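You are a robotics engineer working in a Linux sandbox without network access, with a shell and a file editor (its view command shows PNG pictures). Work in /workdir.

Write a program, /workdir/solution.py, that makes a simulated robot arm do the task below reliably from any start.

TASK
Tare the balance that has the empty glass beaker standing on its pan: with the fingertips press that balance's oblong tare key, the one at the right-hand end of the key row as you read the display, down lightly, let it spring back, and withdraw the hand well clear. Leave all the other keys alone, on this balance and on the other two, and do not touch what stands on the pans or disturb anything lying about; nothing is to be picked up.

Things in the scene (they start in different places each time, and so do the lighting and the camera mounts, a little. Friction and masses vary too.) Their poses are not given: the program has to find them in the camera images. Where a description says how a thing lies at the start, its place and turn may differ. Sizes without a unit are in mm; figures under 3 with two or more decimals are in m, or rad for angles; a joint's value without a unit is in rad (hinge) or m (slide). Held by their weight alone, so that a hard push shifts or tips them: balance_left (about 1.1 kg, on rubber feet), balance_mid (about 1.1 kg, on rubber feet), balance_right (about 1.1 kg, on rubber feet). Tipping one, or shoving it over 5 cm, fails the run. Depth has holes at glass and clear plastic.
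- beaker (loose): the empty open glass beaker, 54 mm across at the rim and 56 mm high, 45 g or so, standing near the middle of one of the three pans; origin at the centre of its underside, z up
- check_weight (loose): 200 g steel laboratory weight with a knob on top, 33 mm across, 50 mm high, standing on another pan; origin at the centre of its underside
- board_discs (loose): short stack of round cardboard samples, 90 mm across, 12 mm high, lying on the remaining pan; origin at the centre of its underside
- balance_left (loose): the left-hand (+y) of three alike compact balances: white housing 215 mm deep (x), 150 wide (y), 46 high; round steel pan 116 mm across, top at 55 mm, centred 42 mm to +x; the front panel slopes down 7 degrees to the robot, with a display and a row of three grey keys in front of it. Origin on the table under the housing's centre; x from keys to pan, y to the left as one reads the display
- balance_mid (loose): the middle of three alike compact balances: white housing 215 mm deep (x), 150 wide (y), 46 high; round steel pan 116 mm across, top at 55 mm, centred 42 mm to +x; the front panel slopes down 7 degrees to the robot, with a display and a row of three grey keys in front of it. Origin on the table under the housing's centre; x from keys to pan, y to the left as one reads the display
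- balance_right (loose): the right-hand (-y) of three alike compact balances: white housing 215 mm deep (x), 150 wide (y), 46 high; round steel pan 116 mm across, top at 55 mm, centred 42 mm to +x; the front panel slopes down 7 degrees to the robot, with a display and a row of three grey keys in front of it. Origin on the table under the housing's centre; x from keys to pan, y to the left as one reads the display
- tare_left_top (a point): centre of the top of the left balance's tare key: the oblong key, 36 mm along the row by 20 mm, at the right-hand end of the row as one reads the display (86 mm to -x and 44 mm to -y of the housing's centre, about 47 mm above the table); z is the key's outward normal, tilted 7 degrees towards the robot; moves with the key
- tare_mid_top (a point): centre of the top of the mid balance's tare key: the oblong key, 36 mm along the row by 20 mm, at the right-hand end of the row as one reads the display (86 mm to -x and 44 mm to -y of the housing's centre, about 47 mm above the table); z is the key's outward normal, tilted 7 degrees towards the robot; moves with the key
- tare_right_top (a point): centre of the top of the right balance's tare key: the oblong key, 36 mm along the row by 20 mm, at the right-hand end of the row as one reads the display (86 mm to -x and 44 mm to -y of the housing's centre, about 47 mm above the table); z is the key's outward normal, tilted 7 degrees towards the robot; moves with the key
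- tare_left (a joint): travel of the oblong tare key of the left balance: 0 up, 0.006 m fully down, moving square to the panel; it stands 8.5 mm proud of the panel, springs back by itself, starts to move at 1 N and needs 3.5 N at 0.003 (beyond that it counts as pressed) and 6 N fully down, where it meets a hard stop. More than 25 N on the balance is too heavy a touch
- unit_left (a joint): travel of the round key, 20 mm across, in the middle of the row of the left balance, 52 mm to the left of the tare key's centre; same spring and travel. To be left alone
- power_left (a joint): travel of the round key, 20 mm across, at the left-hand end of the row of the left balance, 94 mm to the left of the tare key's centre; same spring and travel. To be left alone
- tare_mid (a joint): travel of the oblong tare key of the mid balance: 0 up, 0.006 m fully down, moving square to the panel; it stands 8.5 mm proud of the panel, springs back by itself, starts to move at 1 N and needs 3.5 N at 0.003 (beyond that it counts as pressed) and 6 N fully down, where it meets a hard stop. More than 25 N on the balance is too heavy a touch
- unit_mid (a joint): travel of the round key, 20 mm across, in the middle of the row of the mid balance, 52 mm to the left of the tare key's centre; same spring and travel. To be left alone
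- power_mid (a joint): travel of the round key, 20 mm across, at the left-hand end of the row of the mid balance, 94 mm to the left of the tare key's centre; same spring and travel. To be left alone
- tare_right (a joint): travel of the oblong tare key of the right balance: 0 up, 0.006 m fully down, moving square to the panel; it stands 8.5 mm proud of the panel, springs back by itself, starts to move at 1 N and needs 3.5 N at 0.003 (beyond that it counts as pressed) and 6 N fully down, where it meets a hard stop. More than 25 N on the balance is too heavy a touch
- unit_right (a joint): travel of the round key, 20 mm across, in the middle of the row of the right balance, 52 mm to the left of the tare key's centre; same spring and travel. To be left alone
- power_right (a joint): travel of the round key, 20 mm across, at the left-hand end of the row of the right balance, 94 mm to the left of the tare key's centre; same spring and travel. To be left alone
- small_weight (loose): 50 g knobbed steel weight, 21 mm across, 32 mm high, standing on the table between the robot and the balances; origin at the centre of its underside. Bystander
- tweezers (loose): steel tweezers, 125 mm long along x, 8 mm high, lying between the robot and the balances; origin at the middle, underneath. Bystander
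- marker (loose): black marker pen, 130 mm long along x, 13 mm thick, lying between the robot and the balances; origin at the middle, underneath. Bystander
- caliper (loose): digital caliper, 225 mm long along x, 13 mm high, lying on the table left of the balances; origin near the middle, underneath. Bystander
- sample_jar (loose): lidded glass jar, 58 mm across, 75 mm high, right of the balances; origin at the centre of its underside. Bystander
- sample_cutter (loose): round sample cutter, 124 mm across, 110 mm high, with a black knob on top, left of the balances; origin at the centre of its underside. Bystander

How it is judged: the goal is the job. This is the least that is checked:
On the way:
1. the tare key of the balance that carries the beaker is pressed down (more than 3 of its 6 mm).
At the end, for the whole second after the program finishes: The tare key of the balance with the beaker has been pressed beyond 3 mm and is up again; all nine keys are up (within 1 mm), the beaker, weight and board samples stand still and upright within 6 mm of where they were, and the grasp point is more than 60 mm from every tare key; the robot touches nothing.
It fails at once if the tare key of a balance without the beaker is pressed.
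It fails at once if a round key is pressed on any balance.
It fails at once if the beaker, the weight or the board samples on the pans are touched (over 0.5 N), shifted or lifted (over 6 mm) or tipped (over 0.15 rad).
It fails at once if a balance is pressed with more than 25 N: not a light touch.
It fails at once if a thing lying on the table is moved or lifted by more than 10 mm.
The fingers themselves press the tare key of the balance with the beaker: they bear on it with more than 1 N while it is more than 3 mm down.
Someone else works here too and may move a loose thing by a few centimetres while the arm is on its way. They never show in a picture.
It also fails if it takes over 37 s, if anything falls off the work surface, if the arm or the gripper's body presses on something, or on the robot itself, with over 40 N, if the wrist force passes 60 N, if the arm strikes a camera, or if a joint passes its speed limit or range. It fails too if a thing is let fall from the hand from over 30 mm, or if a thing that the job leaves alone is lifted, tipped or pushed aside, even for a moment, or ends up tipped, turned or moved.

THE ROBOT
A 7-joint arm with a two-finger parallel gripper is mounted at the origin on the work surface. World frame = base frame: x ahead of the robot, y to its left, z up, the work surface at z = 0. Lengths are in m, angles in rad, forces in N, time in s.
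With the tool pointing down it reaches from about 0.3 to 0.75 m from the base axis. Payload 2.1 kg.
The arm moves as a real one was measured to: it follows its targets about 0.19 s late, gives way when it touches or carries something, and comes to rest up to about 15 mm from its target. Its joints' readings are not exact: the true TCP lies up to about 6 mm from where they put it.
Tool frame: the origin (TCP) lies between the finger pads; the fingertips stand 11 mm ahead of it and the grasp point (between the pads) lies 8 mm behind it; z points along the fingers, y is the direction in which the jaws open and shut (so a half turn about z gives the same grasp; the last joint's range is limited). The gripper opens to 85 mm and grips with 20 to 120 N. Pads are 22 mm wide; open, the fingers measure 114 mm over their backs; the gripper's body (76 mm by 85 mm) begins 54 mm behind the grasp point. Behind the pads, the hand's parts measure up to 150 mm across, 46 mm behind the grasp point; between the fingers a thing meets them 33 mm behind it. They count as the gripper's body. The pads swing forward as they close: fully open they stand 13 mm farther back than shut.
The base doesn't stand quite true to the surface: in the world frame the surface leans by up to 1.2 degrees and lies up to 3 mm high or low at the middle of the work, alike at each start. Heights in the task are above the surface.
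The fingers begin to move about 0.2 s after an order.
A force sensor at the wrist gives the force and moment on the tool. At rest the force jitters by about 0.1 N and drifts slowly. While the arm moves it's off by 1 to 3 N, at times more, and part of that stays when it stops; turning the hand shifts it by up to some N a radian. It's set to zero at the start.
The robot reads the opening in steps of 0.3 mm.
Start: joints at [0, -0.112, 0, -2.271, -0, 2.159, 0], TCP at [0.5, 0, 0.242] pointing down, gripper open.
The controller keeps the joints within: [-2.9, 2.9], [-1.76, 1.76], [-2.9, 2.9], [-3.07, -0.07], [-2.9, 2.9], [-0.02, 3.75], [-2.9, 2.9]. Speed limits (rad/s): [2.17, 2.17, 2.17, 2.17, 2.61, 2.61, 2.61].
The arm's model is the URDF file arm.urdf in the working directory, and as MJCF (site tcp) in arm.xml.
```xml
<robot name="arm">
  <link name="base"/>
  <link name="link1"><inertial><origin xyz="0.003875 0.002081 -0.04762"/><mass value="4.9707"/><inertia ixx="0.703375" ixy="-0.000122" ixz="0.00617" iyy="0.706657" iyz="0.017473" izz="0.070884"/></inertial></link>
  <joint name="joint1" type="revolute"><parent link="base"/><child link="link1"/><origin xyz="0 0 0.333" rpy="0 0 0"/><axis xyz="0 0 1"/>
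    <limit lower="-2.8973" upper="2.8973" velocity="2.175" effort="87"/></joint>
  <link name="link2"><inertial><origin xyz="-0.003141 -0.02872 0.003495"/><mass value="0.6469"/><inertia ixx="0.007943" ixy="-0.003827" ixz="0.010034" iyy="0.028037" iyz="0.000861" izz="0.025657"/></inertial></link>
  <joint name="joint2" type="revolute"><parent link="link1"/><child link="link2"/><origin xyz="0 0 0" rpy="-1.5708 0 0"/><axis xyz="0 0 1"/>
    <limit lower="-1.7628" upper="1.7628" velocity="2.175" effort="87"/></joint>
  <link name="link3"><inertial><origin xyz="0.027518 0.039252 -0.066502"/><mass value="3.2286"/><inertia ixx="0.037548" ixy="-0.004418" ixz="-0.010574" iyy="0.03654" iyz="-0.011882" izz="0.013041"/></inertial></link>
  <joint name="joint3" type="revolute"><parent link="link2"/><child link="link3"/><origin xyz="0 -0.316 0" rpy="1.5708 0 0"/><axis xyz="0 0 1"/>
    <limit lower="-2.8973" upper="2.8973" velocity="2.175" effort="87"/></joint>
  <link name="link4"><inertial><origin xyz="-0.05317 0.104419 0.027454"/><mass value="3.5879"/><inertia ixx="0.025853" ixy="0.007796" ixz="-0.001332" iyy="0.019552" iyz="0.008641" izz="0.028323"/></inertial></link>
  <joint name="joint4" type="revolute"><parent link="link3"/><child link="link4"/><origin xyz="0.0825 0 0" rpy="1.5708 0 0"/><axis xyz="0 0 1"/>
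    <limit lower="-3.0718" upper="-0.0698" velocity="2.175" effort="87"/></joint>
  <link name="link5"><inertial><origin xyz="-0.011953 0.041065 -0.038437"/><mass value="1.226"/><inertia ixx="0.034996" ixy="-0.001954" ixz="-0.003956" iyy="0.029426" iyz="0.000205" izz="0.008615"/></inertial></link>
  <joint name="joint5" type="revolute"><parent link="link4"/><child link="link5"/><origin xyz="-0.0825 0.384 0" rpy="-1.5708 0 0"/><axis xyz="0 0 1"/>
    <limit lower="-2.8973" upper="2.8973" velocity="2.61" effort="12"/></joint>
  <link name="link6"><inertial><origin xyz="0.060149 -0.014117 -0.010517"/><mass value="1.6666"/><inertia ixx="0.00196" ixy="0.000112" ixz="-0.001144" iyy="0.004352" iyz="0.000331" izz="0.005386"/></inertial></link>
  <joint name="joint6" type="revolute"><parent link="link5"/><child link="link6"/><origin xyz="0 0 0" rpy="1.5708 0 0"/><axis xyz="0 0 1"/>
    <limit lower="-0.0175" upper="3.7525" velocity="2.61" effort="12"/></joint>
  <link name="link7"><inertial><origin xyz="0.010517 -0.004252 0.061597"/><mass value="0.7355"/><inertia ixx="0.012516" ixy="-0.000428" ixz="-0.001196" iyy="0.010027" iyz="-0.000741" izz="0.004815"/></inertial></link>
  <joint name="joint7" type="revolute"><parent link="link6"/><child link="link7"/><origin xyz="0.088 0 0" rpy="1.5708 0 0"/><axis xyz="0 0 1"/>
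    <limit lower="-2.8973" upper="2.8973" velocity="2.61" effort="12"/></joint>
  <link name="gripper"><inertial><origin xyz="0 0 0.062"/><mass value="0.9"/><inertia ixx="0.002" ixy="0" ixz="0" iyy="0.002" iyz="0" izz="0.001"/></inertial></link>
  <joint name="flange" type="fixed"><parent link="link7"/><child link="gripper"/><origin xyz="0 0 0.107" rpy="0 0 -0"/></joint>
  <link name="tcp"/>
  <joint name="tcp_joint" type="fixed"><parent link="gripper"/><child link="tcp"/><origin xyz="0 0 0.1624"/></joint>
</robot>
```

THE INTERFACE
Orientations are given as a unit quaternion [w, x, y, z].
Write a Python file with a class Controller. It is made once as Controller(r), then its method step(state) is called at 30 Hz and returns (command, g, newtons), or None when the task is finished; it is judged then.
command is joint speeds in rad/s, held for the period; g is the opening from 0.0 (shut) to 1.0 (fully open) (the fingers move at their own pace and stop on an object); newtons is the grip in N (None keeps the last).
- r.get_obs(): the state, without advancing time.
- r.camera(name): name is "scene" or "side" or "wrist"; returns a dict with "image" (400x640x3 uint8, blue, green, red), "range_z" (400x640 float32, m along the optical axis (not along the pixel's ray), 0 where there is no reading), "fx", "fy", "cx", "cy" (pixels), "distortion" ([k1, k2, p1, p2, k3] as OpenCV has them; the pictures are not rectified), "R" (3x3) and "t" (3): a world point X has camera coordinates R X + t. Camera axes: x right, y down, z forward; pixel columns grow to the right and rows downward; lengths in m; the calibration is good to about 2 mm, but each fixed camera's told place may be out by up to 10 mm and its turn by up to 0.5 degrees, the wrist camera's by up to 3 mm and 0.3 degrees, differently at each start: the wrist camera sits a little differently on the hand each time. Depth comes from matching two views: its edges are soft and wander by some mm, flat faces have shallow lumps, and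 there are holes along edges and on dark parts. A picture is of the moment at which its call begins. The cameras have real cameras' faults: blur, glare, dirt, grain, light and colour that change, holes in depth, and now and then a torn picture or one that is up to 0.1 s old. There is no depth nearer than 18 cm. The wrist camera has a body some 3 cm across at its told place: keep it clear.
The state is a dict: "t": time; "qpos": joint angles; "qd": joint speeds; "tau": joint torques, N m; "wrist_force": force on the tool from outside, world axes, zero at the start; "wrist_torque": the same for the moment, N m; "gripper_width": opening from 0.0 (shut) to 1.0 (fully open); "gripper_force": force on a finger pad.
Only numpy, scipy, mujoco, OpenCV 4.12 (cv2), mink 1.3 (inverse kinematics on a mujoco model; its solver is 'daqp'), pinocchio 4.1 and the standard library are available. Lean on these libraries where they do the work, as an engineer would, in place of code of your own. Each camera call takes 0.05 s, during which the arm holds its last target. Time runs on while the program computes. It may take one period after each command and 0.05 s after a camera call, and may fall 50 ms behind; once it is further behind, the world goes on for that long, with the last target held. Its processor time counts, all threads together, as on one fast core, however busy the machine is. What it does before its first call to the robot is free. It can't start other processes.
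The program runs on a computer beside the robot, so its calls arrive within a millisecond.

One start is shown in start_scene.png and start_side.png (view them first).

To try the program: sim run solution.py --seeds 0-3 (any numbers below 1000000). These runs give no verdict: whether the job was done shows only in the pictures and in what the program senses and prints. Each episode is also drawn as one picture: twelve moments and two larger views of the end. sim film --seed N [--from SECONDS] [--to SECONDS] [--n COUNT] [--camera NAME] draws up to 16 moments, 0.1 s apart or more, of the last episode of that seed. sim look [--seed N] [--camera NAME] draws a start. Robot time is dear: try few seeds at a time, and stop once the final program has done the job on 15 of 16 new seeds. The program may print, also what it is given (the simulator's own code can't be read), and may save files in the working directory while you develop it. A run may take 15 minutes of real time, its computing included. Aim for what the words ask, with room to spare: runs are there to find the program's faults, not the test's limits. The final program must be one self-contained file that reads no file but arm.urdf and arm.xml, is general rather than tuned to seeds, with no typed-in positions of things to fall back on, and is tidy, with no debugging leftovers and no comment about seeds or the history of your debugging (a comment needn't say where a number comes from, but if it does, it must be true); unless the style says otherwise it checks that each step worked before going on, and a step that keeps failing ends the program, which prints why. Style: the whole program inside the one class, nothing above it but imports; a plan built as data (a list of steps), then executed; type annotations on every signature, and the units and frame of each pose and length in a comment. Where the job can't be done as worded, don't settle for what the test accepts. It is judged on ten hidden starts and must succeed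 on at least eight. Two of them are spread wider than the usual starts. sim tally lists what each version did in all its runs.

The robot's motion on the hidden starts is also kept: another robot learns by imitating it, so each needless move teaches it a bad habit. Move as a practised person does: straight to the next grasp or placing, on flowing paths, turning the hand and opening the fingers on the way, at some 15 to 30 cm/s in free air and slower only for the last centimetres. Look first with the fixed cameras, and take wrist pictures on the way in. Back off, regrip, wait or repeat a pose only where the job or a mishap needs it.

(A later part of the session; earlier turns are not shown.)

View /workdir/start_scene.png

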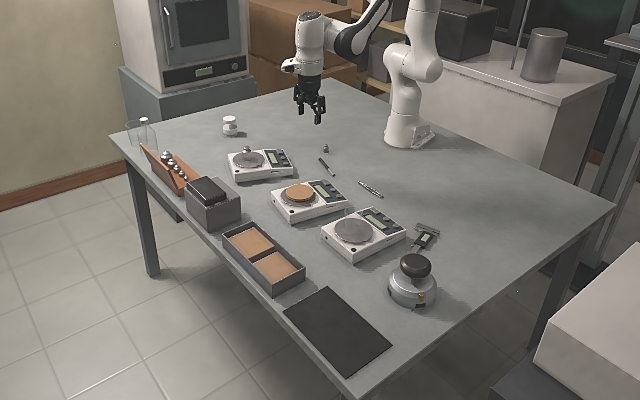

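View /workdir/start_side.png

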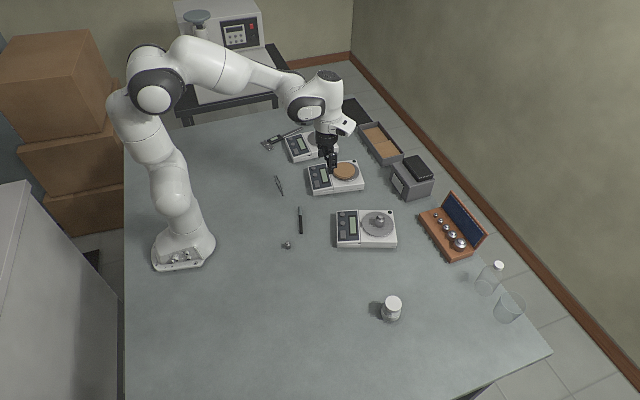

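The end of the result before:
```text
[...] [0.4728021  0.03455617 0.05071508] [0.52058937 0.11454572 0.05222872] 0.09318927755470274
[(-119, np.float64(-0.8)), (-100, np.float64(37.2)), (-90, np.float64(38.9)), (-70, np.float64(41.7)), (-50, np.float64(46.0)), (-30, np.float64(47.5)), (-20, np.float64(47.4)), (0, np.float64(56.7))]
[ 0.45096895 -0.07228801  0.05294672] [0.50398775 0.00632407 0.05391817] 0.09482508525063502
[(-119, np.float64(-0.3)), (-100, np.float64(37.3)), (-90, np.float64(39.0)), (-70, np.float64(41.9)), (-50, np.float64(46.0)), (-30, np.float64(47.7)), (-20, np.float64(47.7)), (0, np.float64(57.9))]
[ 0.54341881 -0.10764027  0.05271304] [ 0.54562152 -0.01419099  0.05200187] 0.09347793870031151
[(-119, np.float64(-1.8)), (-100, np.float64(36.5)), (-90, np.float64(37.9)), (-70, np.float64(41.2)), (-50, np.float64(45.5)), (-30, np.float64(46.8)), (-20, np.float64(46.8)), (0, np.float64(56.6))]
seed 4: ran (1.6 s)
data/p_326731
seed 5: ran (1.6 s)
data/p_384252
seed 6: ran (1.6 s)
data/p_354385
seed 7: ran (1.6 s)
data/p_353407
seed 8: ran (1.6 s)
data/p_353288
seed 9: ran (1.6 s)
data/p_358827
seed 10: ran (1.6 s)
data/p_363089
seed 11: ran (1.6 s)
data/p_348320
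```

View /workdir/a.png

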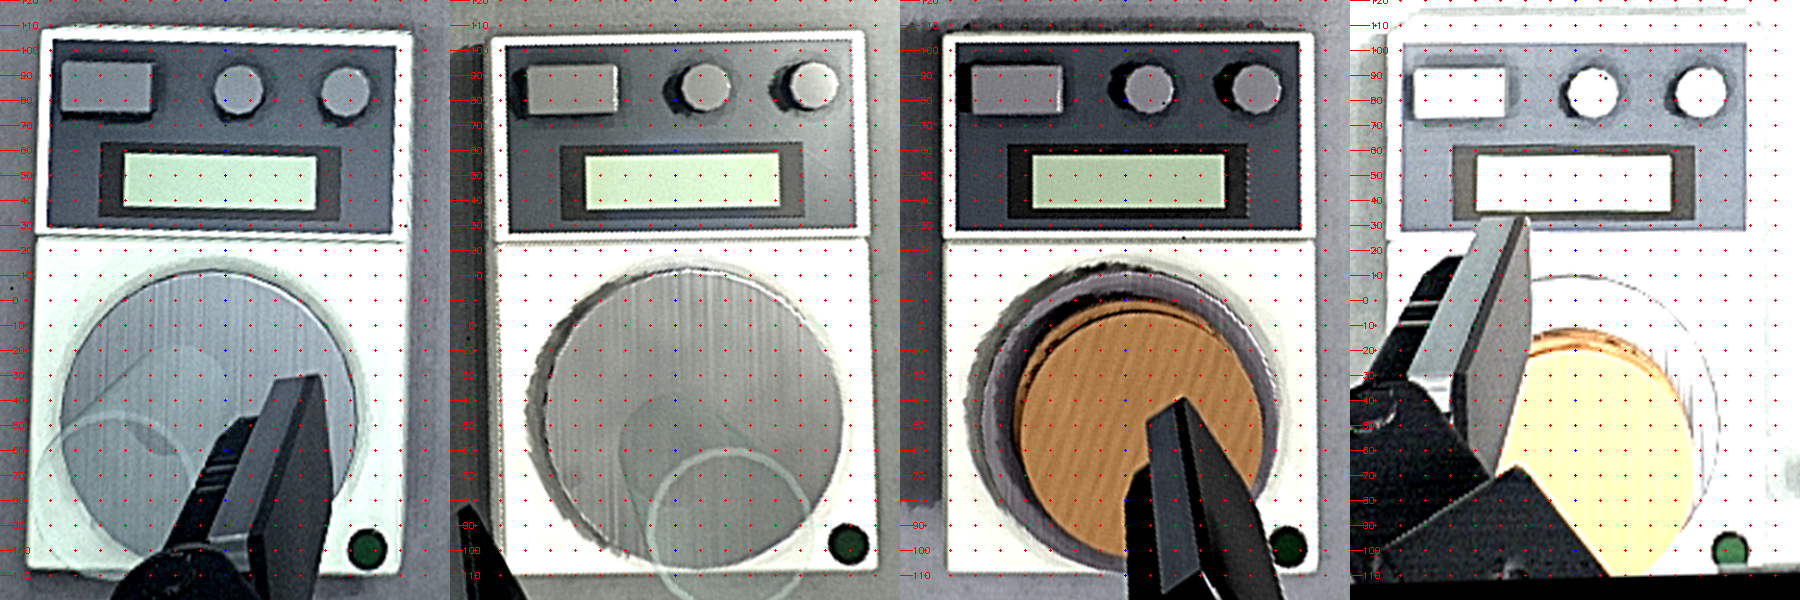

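```bash
cd /workdir; cat > percep.txt <<'E'
    # ------------------------------------------------------------------ geometry

    @staticmethod
    def turn(yaw: float) -> np.ndarray:
        """Rotation matrix for `yaw` (rad) about z."""
        c, s = np.cos(yaw), np.sin(yaw)
        return np.array([[c, -s, 0.0], [s, c, 0.0], [0.0, 0.0, 1.0]])

    def to_world(self, pose: np.ndarray, points: np.ndarray) -> np.ndarray:
        """Points (m, balance frame) of a balance at `pose`, in the world frame (m)."""
        return points @ self.turn(pose[3]).T + pose[:3]

    def top_height(self, x: np.ndarray) -> np.ndarray:
        """Height (m, balance frame) of the housing's top face at `x` (m, balance frame)."""
        panel = self.KEY[2] - self.KEY_PROUD + (x - self.KEY[0]) * np.tan(self.SLOPE)
        return np.minimum(panel, self.HOUSING[2])

    @staticmethod
    def project(view: dict, points: np.ndarray) -> np.ndarray:
        """Pixels (column, row) of points (m, world); those far outside the view go to -1."""
        local = points @ np.asarray(view["R"]).T + view["t"]
        depth = np.maximum(local[..., 2], 1e-3)
        x, y = local[..., 0] / depth, local[..., 1] / depth
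        k1, k2, p1, p2, k3 = view["distortion"]
        r2 = x * x + y * y
        radial = 1 + r2 * (k1 + r2 * (k2 + r2 * k3))
        u = view["fx"] * (x * radial + 2 * p1 * x * y + p2 * (r2 + 2 * x * x)) + view["cx"]
        v = view["fy"] * (y * radial + 2 * p2 * x * y + p1 * (r2 + 2 * y * y)) + view["cy"]
        pixels = np.stack([u, v], axis=-1).astype(np.float32)
        pixels[r2 > 1.2] = -1.0
        return pixels

    @staticmethod
    def sample(image: np.ndarray, pixels: np.ndarray, mode: int = cv2.INTER_LINEAR) -> np.ndarray:
        """Values of `image` at a 2-D array of pixels; NaN outside the picture."""
        return cv2.remap(np.asarray(image, np.float32), pixels, None, mode, borderValue=(np.nan,) * 4)

    def surface(self, view: dict, points: np.ndarray) -> np.ndarray:
        """What depth shows (m, world) on the rays through a grid of points (m, world); NaN at holes."""
        rotation = np.asarray(view["R"])
        eye = -rotation.T @ view["t"]
        depth = self.sample(view["range_z"], self.project(view, points), cv2.INTER_NEAREST)
        depth[depth == 0] = np.nan
        rays = points - eye
        return eye + rays * (depth / (rays @ rotation[2]))[..., None]

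    @staticmethod
    def grid(low: np.ndarray, high: np.ndarray, cell: float) -> np.ndarray:
        """Grid of points at z = 0 between two xy corners (m, any frame); rows run along x."""
        x, y = np.meshgrid(*(np.arange(a, b + cell / 2, cell) for a, b in zip(low, high)), indexing="ij")
        return np.dstack([x, y, np.zeros_like(x)])

    # ------------------------------------------------------------------ model of a balance

    @staticmethod
    def edge_field(grey: np.ndarray) -> np.ndarray:
        """Brightness gradients scaled to about unit length, so that the lighting matters little."""
        smooth = cv2.GaussianBlur(grey, (3, 3), 0.8)
        gx, gy = cv2.Sobel(smooth, cv2.CV_32F, 1, 0), cv2.Sobel(smooth, cv2.CV_32F, 0, 1)
        return np.nan_to_num(np.dstack([gx, gy]) / np.sqrt(gx * gx + gy * gy + 50.0 ** 2)[..., None])

    def draw_template(self, yaw: float) -> tuple[np.ndarray, np.ndarray]:
        """Edge field and footprint of a balance turned by `yaw` (rad), seen from above."""
        reach = np.full(2, self.TEMPLATE_CELLS * self.CELL + self.CELL / 3)
        points = self.grid(-reach, reach, self.CELL / 3) @ self.turn(yaw)
        x, y = points[..., 0], points[..., 1]
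        footprint = (abs(x) < self.HOUSING[0] / 2) & (abs(y) < self.HOUSING[1] / 2)
        grey = np.where(footprint, 200.0, 190.0)
        for (x0, x1, y0, y1), shade in ((self.PANEL, 70), (self.DISPLAY, 190), (self.KEY_FACE, 95)):
            grey[(x > x0) & (x < x1) & (y > y0) & (y < y1)] = shade
        for key_y in self.ROUND_KEYS_Y:
            grey[np.hypot(x - self.KEY[0], y - key_y) < self.ROUND_KEY_RADIUS] = 95
        grey[np.hypot(x - self.PAN[0], y) < self.PAN_RADIUS] = 190
        size = (2 * self.TEMPLATE_CELLS + 1,) * 2
        grey, footprint = (cv2.resize(np.float32(a), size, interpolation=cv2.INTER_AREA) for a in (grey, footprint))
        edges = self.edge_field(grey)
        return edges / np.linalg.norm(edges, axis=2).sum(), footprint / footprint.sum()

    def panel_edges(self) -> tuple[np.ndarray, np.ndarray]:
        """Points (m, balance frame) on the panel's outlines, and their normals from dark to bright."""
        rows = []
        for (x0, x1, y0, y1), sign, proud in (
                (self.PANEL, 1, 0.0), (self.DISPLAY, -1, 0.0), (self.KEY_FACE, -1, self.KEY_PROUD)):
            for y in np.arange(y0 + 0.004, y1 - 0.003, 0.004):
                rows += [(x0, y, proud, -sign, 0, 0), (x1, y, proud, sign, 0, 0)]
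            for x in np.arange(x0 + 0.004, x1 - 0.003, 0.002):
                rows += [(x, y0, proud, 0, -sign, 0), (x, y1, proud, 0, sign, 0)]
        for key_y in self.ROUND_KEYS_Y:
            for angle in np.linspace(0, 2 * np.pi, 12, endpoint=False):
                c, s, radius = np.cos(angle), np.sin(angle), self.ROUND_KEY_RADIUS
                rows.append((self.KEY[0] + radius * c, key_y + radius * s, self.KEY_PROUD, -c, -s, 0))
        points, normals = np.hsplit(np.array(rows), 2)
        points[:, 2] += self.top_height(points[:, 0])
        return points, normals

    # ------------------------------------------------------------------ fixed cameras

    def fit_table(self, view: dict) -> np.ndarray:
        """The table as this view sees it: z = a x + b y + c (m, world); returns (a, b, c)."""
        points = self.surface(view, self.grid(*self.SEARCH_AREA, 0.015)).reshape(-1, 3)
        points = points[abs(points[:, 2]) < 0.04]
        if len(points) < 200:
            return np.zeros(3)
        design = np.c_[points[:, :2], np.ones(len(points))]
        plane = np.array([0.0, 0.0, np.median(points[:, 2])])
        for band in (0.025, 0.015, 0.010, 0.008):
            near = abs(design @ plane - points[:, 2]) < band
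            plane = np.linalg.lstsq(design[near], points[near, 2], rcond=None)[0]
        return plane

    @staticmethod
    def on_table(plane: np.ndarray, points: np.ndarray) -> np.ndarray:
        """World points (m) for points whose z is a height above the table `plane`."""
        lifted = points.copy()
        lifted[..., 2] += points[..., :2] @ plane[:2] + plane[2]
        return lifted

    def find_balances(self, views: list[dict], planes: list[np.ndarray]) -> list[np.ndarray]:
        """Poses, with z = 0, of up to three balances, matched by their markings and their height."""
        cells = self.grid(*self.SEARCH_AREA, self.CELL) + [0, 0, self.PANEL_HEIGHT]
        edges, raised = 0.0, False
        for view, plane in zip(views, planes):
            points = self.on_table(plane, cells)
            excess = self.surface(view, points)[..., 2] - points[..., 2]
            grey = self.sample(cv2.cvtColor(view["image"], cv2.COLOR_BGR2GRAY), self.project(view, points))
            edges = edges + self.edge_field(grey) * ~(excess > 0.05)[..., None] / len(views)
            raised = raised | (abs(excess) < 0.025)
        scores = np.array([
            cv2.matchTemplate(edges, template, cv2.TM_CCORR)
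            * cv2.matchTemplate(np.float32(raised), footprint, cv2.TM_CCORR)
            for template, footprint in self.templates])
        best, yaws = scores.max(axis=0), self.YAWS[scores.argmax(axis=0)]
        rim = self.TEMPLATE_CELLS
        centres = cells[rim:-rim, rim:-rim, :2]
        poses = []
        while len(poses) < 3 and best.max() > self.MIN_MATCH:
            peak = np.unravel_index(best.argmax(), best.shape)
            poses.append(np.r_[centres[peak], 0.0, yaws[peak]])
            best[np.linalg.norm(centres - centres[peak], axis=2) < 0.95 * self.HOUSING[1]] = 0.0
        return poses

    def beaker_evidence(self, view: dict, plane: np.ndarray, pose: np.ndarray) -> float:
        """Near 1 if glass (a hole in depth) stands on the pan, near 0 for steel, near -1 for cardboard."""
        patch = self.grid(np.full(2, -0.018), np.full(2, 0.018), 0.003) + self.PAN
        glass, board = (self.project(view, self.on_table(plane, self.to_world(pose, patch + [0, 0, height])))
                        for height in (0.028, 0.012))  # m above the pan: middle of the beaker, top of the board
        holes = self.sample(view["range_z"], glass, cv2.INTER_NEAREST) == 0
        blue, _, red = np.moveaxis(self.sample(view["image"], board), 2, 0)
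        return float(holes.mean() - (red - blue > 0.25 * red + 5).mean())

    # ------------------------------------------------------------------ wrist camera

    def level_by_depth(self, view: dict, pose: np.ndarray) -> np.ndarray:
        """`pose` raised or lowered so that its panel lies where the depth picture shows it."""
        x0, x1, y0, y1 = self.PANEL
        points = self.grid(np.array([x0, y0]) + 0.005, np.array([x1, y1]) - 0.005, 0.004)
        points = points[abs(points[:, 0, 0] - self.KEY[0]) > 0.016]
        points[..., 2] = self.top_height(points[..., 0])
        points = self.to_world(pose, points)
        excess = self.surface(view, points)[..., 2] - points[..., 2]
        excess = excess[abs(excess) < 0.025]
        return pose + [0, 0, np.median(excess), 0] if excess.size > 40 else pose

    def match_nearby(self, view: dict, grey: np.ndarray, pose: np.ndarray) -> np.ndarray:
        """Best match of the balance's template within SHIFT_RANGE and TURN_RANGE of `pose`."""
        rim = self.TEMPLATE_CELLS
        reach = rim * self.CELL + self.SHIFT_RANGE
        cells = self.grid(pose[:2] - reach, pose[:2] + reach, self.CELL) + [0, 0, pose[2] + self.PANEL_HEIGHT]
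        edges = self.edge_field(self.sample(grey, self.project(view, cells)))
        near = np.flatnonzero(abs(self.YAWS - pose[3]) < self.TURN_RANGE)
        scores = np.array([cv2.matchTemplate(edges, self.templates[i][0], cv2.TM_CCORR) for i in near])
        index, row, column = np.unravel_index(scores.argmax(), scores.shape)
        return np.r_[cells[row + rim, column + rim, :2], pose[2], self.YAWS[near[index]]]

    def fit_edges(self, view: dict, grey: np.ndarray, pose: np.ndarray, reach: float) -> tuple[np.ndarray, float]:
        """Pull `pose` onto edges within `reach` (m); also returns the share of the outline that agrees."""
        points, normals = self.edge_points, self.edge_normals
        offsets = np.arange(-reach - 0.001, reach + 0.0011, 0.00025)
        probes = self.to_world(pose, points[:, None] + offsets[:, None] * normals[:, None])
        profiles = self.sample(grey, self.project(view, probes))
        rise = np.nan_to_num(profiles[:, 8:] - profiles[:, :-8])
        shifts, clear = offsets[4:-4][rise.argmax(axis=1)], rise.max(axis=1) > 10
        design = np.c_[normals[:, :2], np.cross(points, normals)[:, 2]]
        change = np.zeros(3)  # x, y (m, balance frame) and yaw (rad)
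        for scale in np.geomspace(reach, 0.0007, 6):
            weights = clear / (1 + ((design @ change - shifts) / scale) ** 2)
            change = np.linalg.lstsq(design * weights[:, None], shifts * weights, rcond=None)[0]
        agree = clear & (abs(design @ change - shifts) < 0.0013)
        sideways = abs(normals[:, 1]) > 0.7
        fitted = np.r_[self.to_world(pose, np.r_[change[:2], 0.0]), pose[3] + change[2]]
        return fitted, float(min(agree[sideways].mean(), agree[~sideways].mean()))

    def measure_balance(self, view: dict, guess: np.ndarray) -> tuple[np.ndarray, float]:
        """Pose of the balance near `guess` in a wrist picture, and the share of its outline seen there."""
        grey = np.float32(cv2.cvtColor(view["image"], cv2.COLOR_BGR2GRAY))
        pose = self.match_nearby(view, grey, guess)
        for reach in (0.008, 0.004):
            pose, support = self.fit_edges(view, grey, self.level_by_depth(view, pose), reach)
        return pose, support
E
cat > head.txt <<'E'
    # The balance (m, balance frame). Rectangles are (x from, x to, y from, y to).
    HOUSING = (0.215, 0.150, 0.046)
    SLOPE = np.radians(7.0)  # rad, of the front panel
    PANEL = (-0.1035, -0.028, -0.069, 0.069)
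    PANEL_HEIGHT = 0.043
    DISPLAY = (-0.0585, -0.037, -0.0385, 0.0385)
    KEY = np.array([-0.086, -0.044, 0.047])
    KEY_FACE = (-0.096, -0.076, -0.062, -0.026)
    KEY_PROUD = 0.0085
    ROUND_KEYS_Y = (0.008, 0.050)
    ROUND_KEY_RADIUS = 0.010
    PAN = np.array([0.042, 0.0, 0.055])
    PAN_RADIUS = 0.058

    # Seeing.
    SEARCH_AREA = np.array([[0.18, -0.66], [0.98, 0.66]])  # m, world: xy corners
    CELL = 0.004  # m, grid of the views from above
    TEMPLATE_CELLS = 34  # half-width of a template
    YAWS = np.radians(np.arange(-70.0, 71.0, 5.0))  # rad, world: turns of a balance that are tried
    SHIFT_RANGE = 0.08  # m, how far from its last place the wrist camera seeks the balance
    TURN_RANGE = np.radians(18.0)  # rad, likewise for its turn
    MIN_MATCH = 0.2  # least template score of a balance
E
cat > t1.py <<'E'
import pickle,glob,cv2,numpy as np,time
cv2.setNumThreads(1)
src="class C:\n"+open('head.txt').read()+open('percep.txt').read().replace("            poses.append(","            print(round(float(best.max()),2),end=' ')\n            poses.append(").replace("        return poses","        print('next',round(float(best.max()),2))\n        return poses")
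exec(src)
c=C(); c.templates=[c.draw_template(y) for y in c.YAWS]; c.edge_points,c.edge_normals=c.panel_edges()
ims=[];ws=[]
np.set_printoptions(precision=3,suppress=True)
for f in sorted(glob.glob('data/p_*')):
    d=pickle.load(open(f,'rb')); V=[d['scene'],d['side']]; t=time.process_time()
    pl=[c.fit_table(v) for v in V]; P=c.find_balances(V,pl); print(f,time.process_time()-t,pl)
    im=d['scene']['image'].copy(); w=d['wrist']['image'].copy()
    for p in P:
        t=time.process_time(); m,s=c.measure_balance(d['wrist'],p); t=time.process_time()-t
        m2,s2=c.measure_balance(d['more'][0]['wrist'],p)
        e=np.array([c.beaker_evidence(v,q,p) for v,q in zip(V,pl)])
        print('   ',p,e,'wrist',1e3*(c.to_world(m,c.KEY)-c.to_world(p,c.KEY)).round(4),round(m[3]-p[3],3),round(s,2),round(s2,2),1e3*(c.to_world(m,c.KEY)-c.to_world(m2,c.KEY)).round(4),round(t,3))
        for u in c.project(V[0],c.on_table(pl[0],c.to_world(p,c.edge_points[::4]))): cv2.circle(im,tuple(np.int32(u.round())),0,(0,255,0) if e.mean()>.5 else (0,0,255))
        for u in c.project(d['wrist'],c.to_world(m,c.edge_points)): cv2.circle(w,tuple(np.int32(u.round())),1,(0,0,255))
    ims.append(im[60:320,120:520]); ws.append(w)
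cv2.imwrite('a.png',np.vstack([np.hstack(ims[i:i+4]) for i in (0,4,8)]))
cv2.imwrite('b.png',np.vstack([np.hstack(ws[i:i+3]) for i in (0,3,6,9)]))
E
OPENBLAS_NUM_THREADS=1 python t1.py
```

View /workdir/a.png

View /workdir/b.png

```text
0.47 0.47 0.42 next 0.1
data/p_326731.pkl 0.14655351500000002 [array([ 0.014,  0.012, -0.002]), array([ 0.013,  0.017, -0.008])]
    [ 0.6    0.1    0.    -0.087] [0.994 1.   ] wrist [ 8.4 -3.   3.9] 0.035 0.96 0.96 [-0.1  0.   0.1] 0.011
    [ 0.66  -0.152  0.     0.087] [ 0.13  -0.006] wrist [14.8 -8.2  0. ] 0.026 0.54 0.52 [-0.   0.1  0. ] 0.01
    [ 0.596  0.384  0.    -0.087] [-1.    -0.101] wrist [ 79.5 -55.3   0. ] 0.068 0.02 0.02 [ 6.4 -0.7  0. ] 0.01
0.42 0.42 0.4 next 0.08
data/p_340021.pkl 0.128187799 [array([ 0.012,  0.017, -0.002]), array([ 0.011,  0.015, -0.008])]
    [ 0.54  -0.32   0.    -0.436] [0.982 0.935] wrist [19.4 -4.   7.7] -0.034 0.43 0.42 [-0.  0.  0.] 0.011
    [ 0.616 -0.06   0.     0.   ] [-0.988 -0.988] wrist [13.1 -3.8  7.4] -0.024 0.96 0.96 [-0. -0. -0.] 0.01
    [ 0.64   0.172  0.    -0.436] [0.13  0.077] wrist [10.4 -5.1  6.2] -0.009 0.81 0.8 [ 0.   0.1 -0.1] 0.01
0.53 0.52 0.5 next 0.09
data/p_341877.pkl 0.12291894799999992 [array([ 0.021,  0.016, -0.023]), array([ 0.014,  0.01 , -0.017])]
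    [0.6   0.176 0.    0.175] [-0.97  -0.586] wrist [ 3.5 -7.7  8. ] 0.029 0.82 0.77 [ 0.1  0.  -0.2] 0.011
    [ 0.556 -0.124  0.    -0.175] [0.988 0.994] wrist [ 6.  -7.7  8.3] 0.047 0.93 0.94 [-0.  0.  0.] 0.01
    [ 0.556 -0.42   0.    -0.087] [0.089 0.   ] wrist [80.5 38.9  0. ] 0.126 0.01 0.01 [19.  -5.3  0. ] 0.01
0.46 0.42 0.34 next 0.14
data/p_348320.pkl 0.12415350800000002 [array([ 0.013,  0.009, -0.001]), array([ 0.018,  0.013, -0.004])]
    [ 0.648 -0.184  0.    -0.087] [0.254 0.024] wrist [6.8 0.1 6.4] 0.011 0.93 0.9 [-0.  0.  0.] 0.011
    [ 0.592  0.108  0.    -0.349] [0.882 0.817] wrist [ 5.9 -2.   5.8] 0.051 0.92 0.89 [-0. -0.  0.] 0.01
    [ 0.612  0.352  0.    -0.436] [-0.988  0.   ] wrist [ 83.  -77.1   8. ] -0.003 0.05 0.05 [3.1 8.8 0.7] 0.01
0.51 0.49 0.42 next 0.09
data/p_353288.pkl 0.12330212699999987 [array([ 0.021,  0.005, -0.01 ]), array([ 0.014,  0.007, -0.014])]
    [ 0.58  -0.072  0.    -0.524] [0.195 0.112] wrist [2.4 1.8 8.9] 0.006 0.99 0.99 [-0.  -0.   0.1] 0.01
    [ 0.56  -0.304  0.    -0.175] [-0.491 -1.   ] wrist [4.9 8.7 8.4] -0.029 0.39 0.4 [ 0.  -0.1 -0.1] 0.01
    [0.516 0.32  0.    0.262] [0.811 0.817] wrist [-1.9  2.9  0. ] 0.013 0.08 0.08 [-42.4  28.5  -7.6] 0.01
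0.5 0.46 0.39 next 0.06
data/p_353407.pkl 0.12232610700000013 [array([ 0.013,  0.013, -0.005]), array([ 0.016,  0.012, -0.005])]
    [0.516 0.104 0.    0.262] [0.107 0.325] wrist [ 11.4 -11.6   5.6] 0.003 0.97 0.97 [-0.   0.  -0.1] 0.011
    [ 0.556 -0.152  0.    -0.262] [-0.953 -1.   ] wrist [ 12.6 -14.7   7.3] 0.026 0.93 0.93 [-0.1  0.   0.1] 0.01
    [ 0.592  0.36   0.    -0.436] [0.976 0.   ] wrist [  69.2 -100.4    6.2] 0.015 0.05 0.06 [-8.   3.8 -1. ] 0.01
0.4 0.37 0.33 next 0.09
data/p_354385.pkl 0.12328825700000001 [array([ 0.021,  0.012, -0.013]), array([ 0.023,  0.009, -0.012])]
    [ 0.564 -0.2    0.     0.   ] [0.065 0.065] wrist [-0.8 -8.5  9.3] 0.007 0.89 0.9 [-0.  -0.1 -0.1] 0.01
    [ 0.66   0.084  0.    -0.349] [-0.953 -0.976] wrist [-6.3 -8.7  9.7] 0.046 0.81 0.85 [-0.1  0.   0.1] 0.01
    [0.588 0.304 0.    0.   ] [0.917 0.041] wrist [-23.4 -39.2   4.4] 0.001 0.23 0.17 [0.2 0.2 0.3] 0.009
0.52 0.48 0.33 next 0.12
data/p_358827.pkl 0.12049780700000001 [array([ 0.021,  0.018, -0.018]), array([ 0.012,  0.018, -0.011])]
    [0.552 0.092 0.    0.   ] [0.923 0.941] wrist [  8.1 -15.3   6.8] 0.033 0.97 0.97 [ 0. -0.  0.] 0.011
    [ 0.46  -0.34   0.    -0.262] [-0.757 -0.994] wrist [24.7 14.3 -0.9] 0.216 0.09 0.05 [-1.4  1.1  0.4] 0.011
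    [ 0.62   0.312  0.    -0.087] [0.036 0.438] wrist [  5.5 -13.4   7.6] 0.045 0.22 0.24 [ 0.1  0.1 -0.1] 0.01
0.25 0.23 0.23 next 0.06
data/p_361528.pkl 0.12530263799999997 [array([ 0.018,  0.019, -0.024]), array([ 0.023,  0.014, -0.006])]
    [ 0.46  -0.216  0.    -0.524] [0.296 0.018] wrist [ 10.2 -16.    4. ] 0.057 0.82 0.76 [-0.  -0.  -0.2] 0.011
    [ 0.592  0.284  0.    -0.524] [-0.893  0.231] wrist [  7.6 -83.8   8.2] 0.025 0.18 0.19 [ 0.2  0.1 -0.3] 0.01
    [ 0.56   0.044  0.    -0.524] [0.817 0.574] wrist [ 10.3 -14.1   6.3] 0.006 0.95 0.94 [ 0. -0. -0.] 0.01
0.5 0.5 0.38 next 0.08
data/p_363089.pkl 0.1245441169999999 [array([ 0.025,  0.015, -0.015]), array([0.013, 0.017, 0.002])]
    [ 0.596 -0.244  0.     0.   ] [0.959 0.964] wrist [ 14.4 -20.1   5.7] 0.04 0.5 0.49 [-0.1  0.1  0.1] 0.011
    [ 0.576 -0.024  0.     0.349] [-0.941 -1.   ] wrist [ 10.4 -16.9   4. ] -0.004 0.96 0.96 [-0.  0.  0.] 0.01
    [ 0.588  0.256  0.    -0.087] [0.142 0.438] wrist [  5.4 -20.4   2.5] 0.021 0.46 0.46 [-0.  -0.   0.1] 0.01
0.54 0.48 0.42 next 0.08
data/p_370566.pkl 0.12408978800000003 [array([ 0.02 ,  0.009, -0.011]), array([ 0.019,  0.003, -0.013])]
    [ 0.548 -0.08   0.    -0.611] [-0.692 -1.   ] wrist [-1.2 -4.5  8.7] 0.02 0.96 0.96 [-0.  -0.   0.1] 0.011
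    [ 0.492 -0.376  0.    -0.436] [0.444 0.   ] wrist [ 3.5 31.9 -3.4] 0.084 0.06 0.02 [-2.1  0.  -0.9] 0.01
    [ 0.62   0.18   0.    -0.349] [0.864 0.876] wrist [-4.9 -7.7  8.9] 0.038 0.83 0.9 [-0.  -0.1  0.1] 0.01
0.42 0.42 0.37 next 0.07
data/p_384252.pkl 0.1258852880000001 [array([ 0.015,  0.008, -0.001]), array([ 0.019,  0.015, -0.006])]
    [ 0.616 -0.132  0.     0.087] [0.935 0.976] wrist [ 3.4 -6.2  5.7] -0.019 0.92 0.94 [-0.1  0.1  0.2] 0.011
    [ 0.568  0.088  0.    -0.087] [-0.994 -0.982] wrist [ 1.4 -4.7  3.8] 0.047 0.98 0.97 [ 0.  -0.1  0. ] 0.01
    [0.576 0.392 0.    0.087] [0.071 0.154] wrist [  1.1 -57.5   0. ] -0.147 0.01 0.02 [1.  0.4 0. ] 0.01
```

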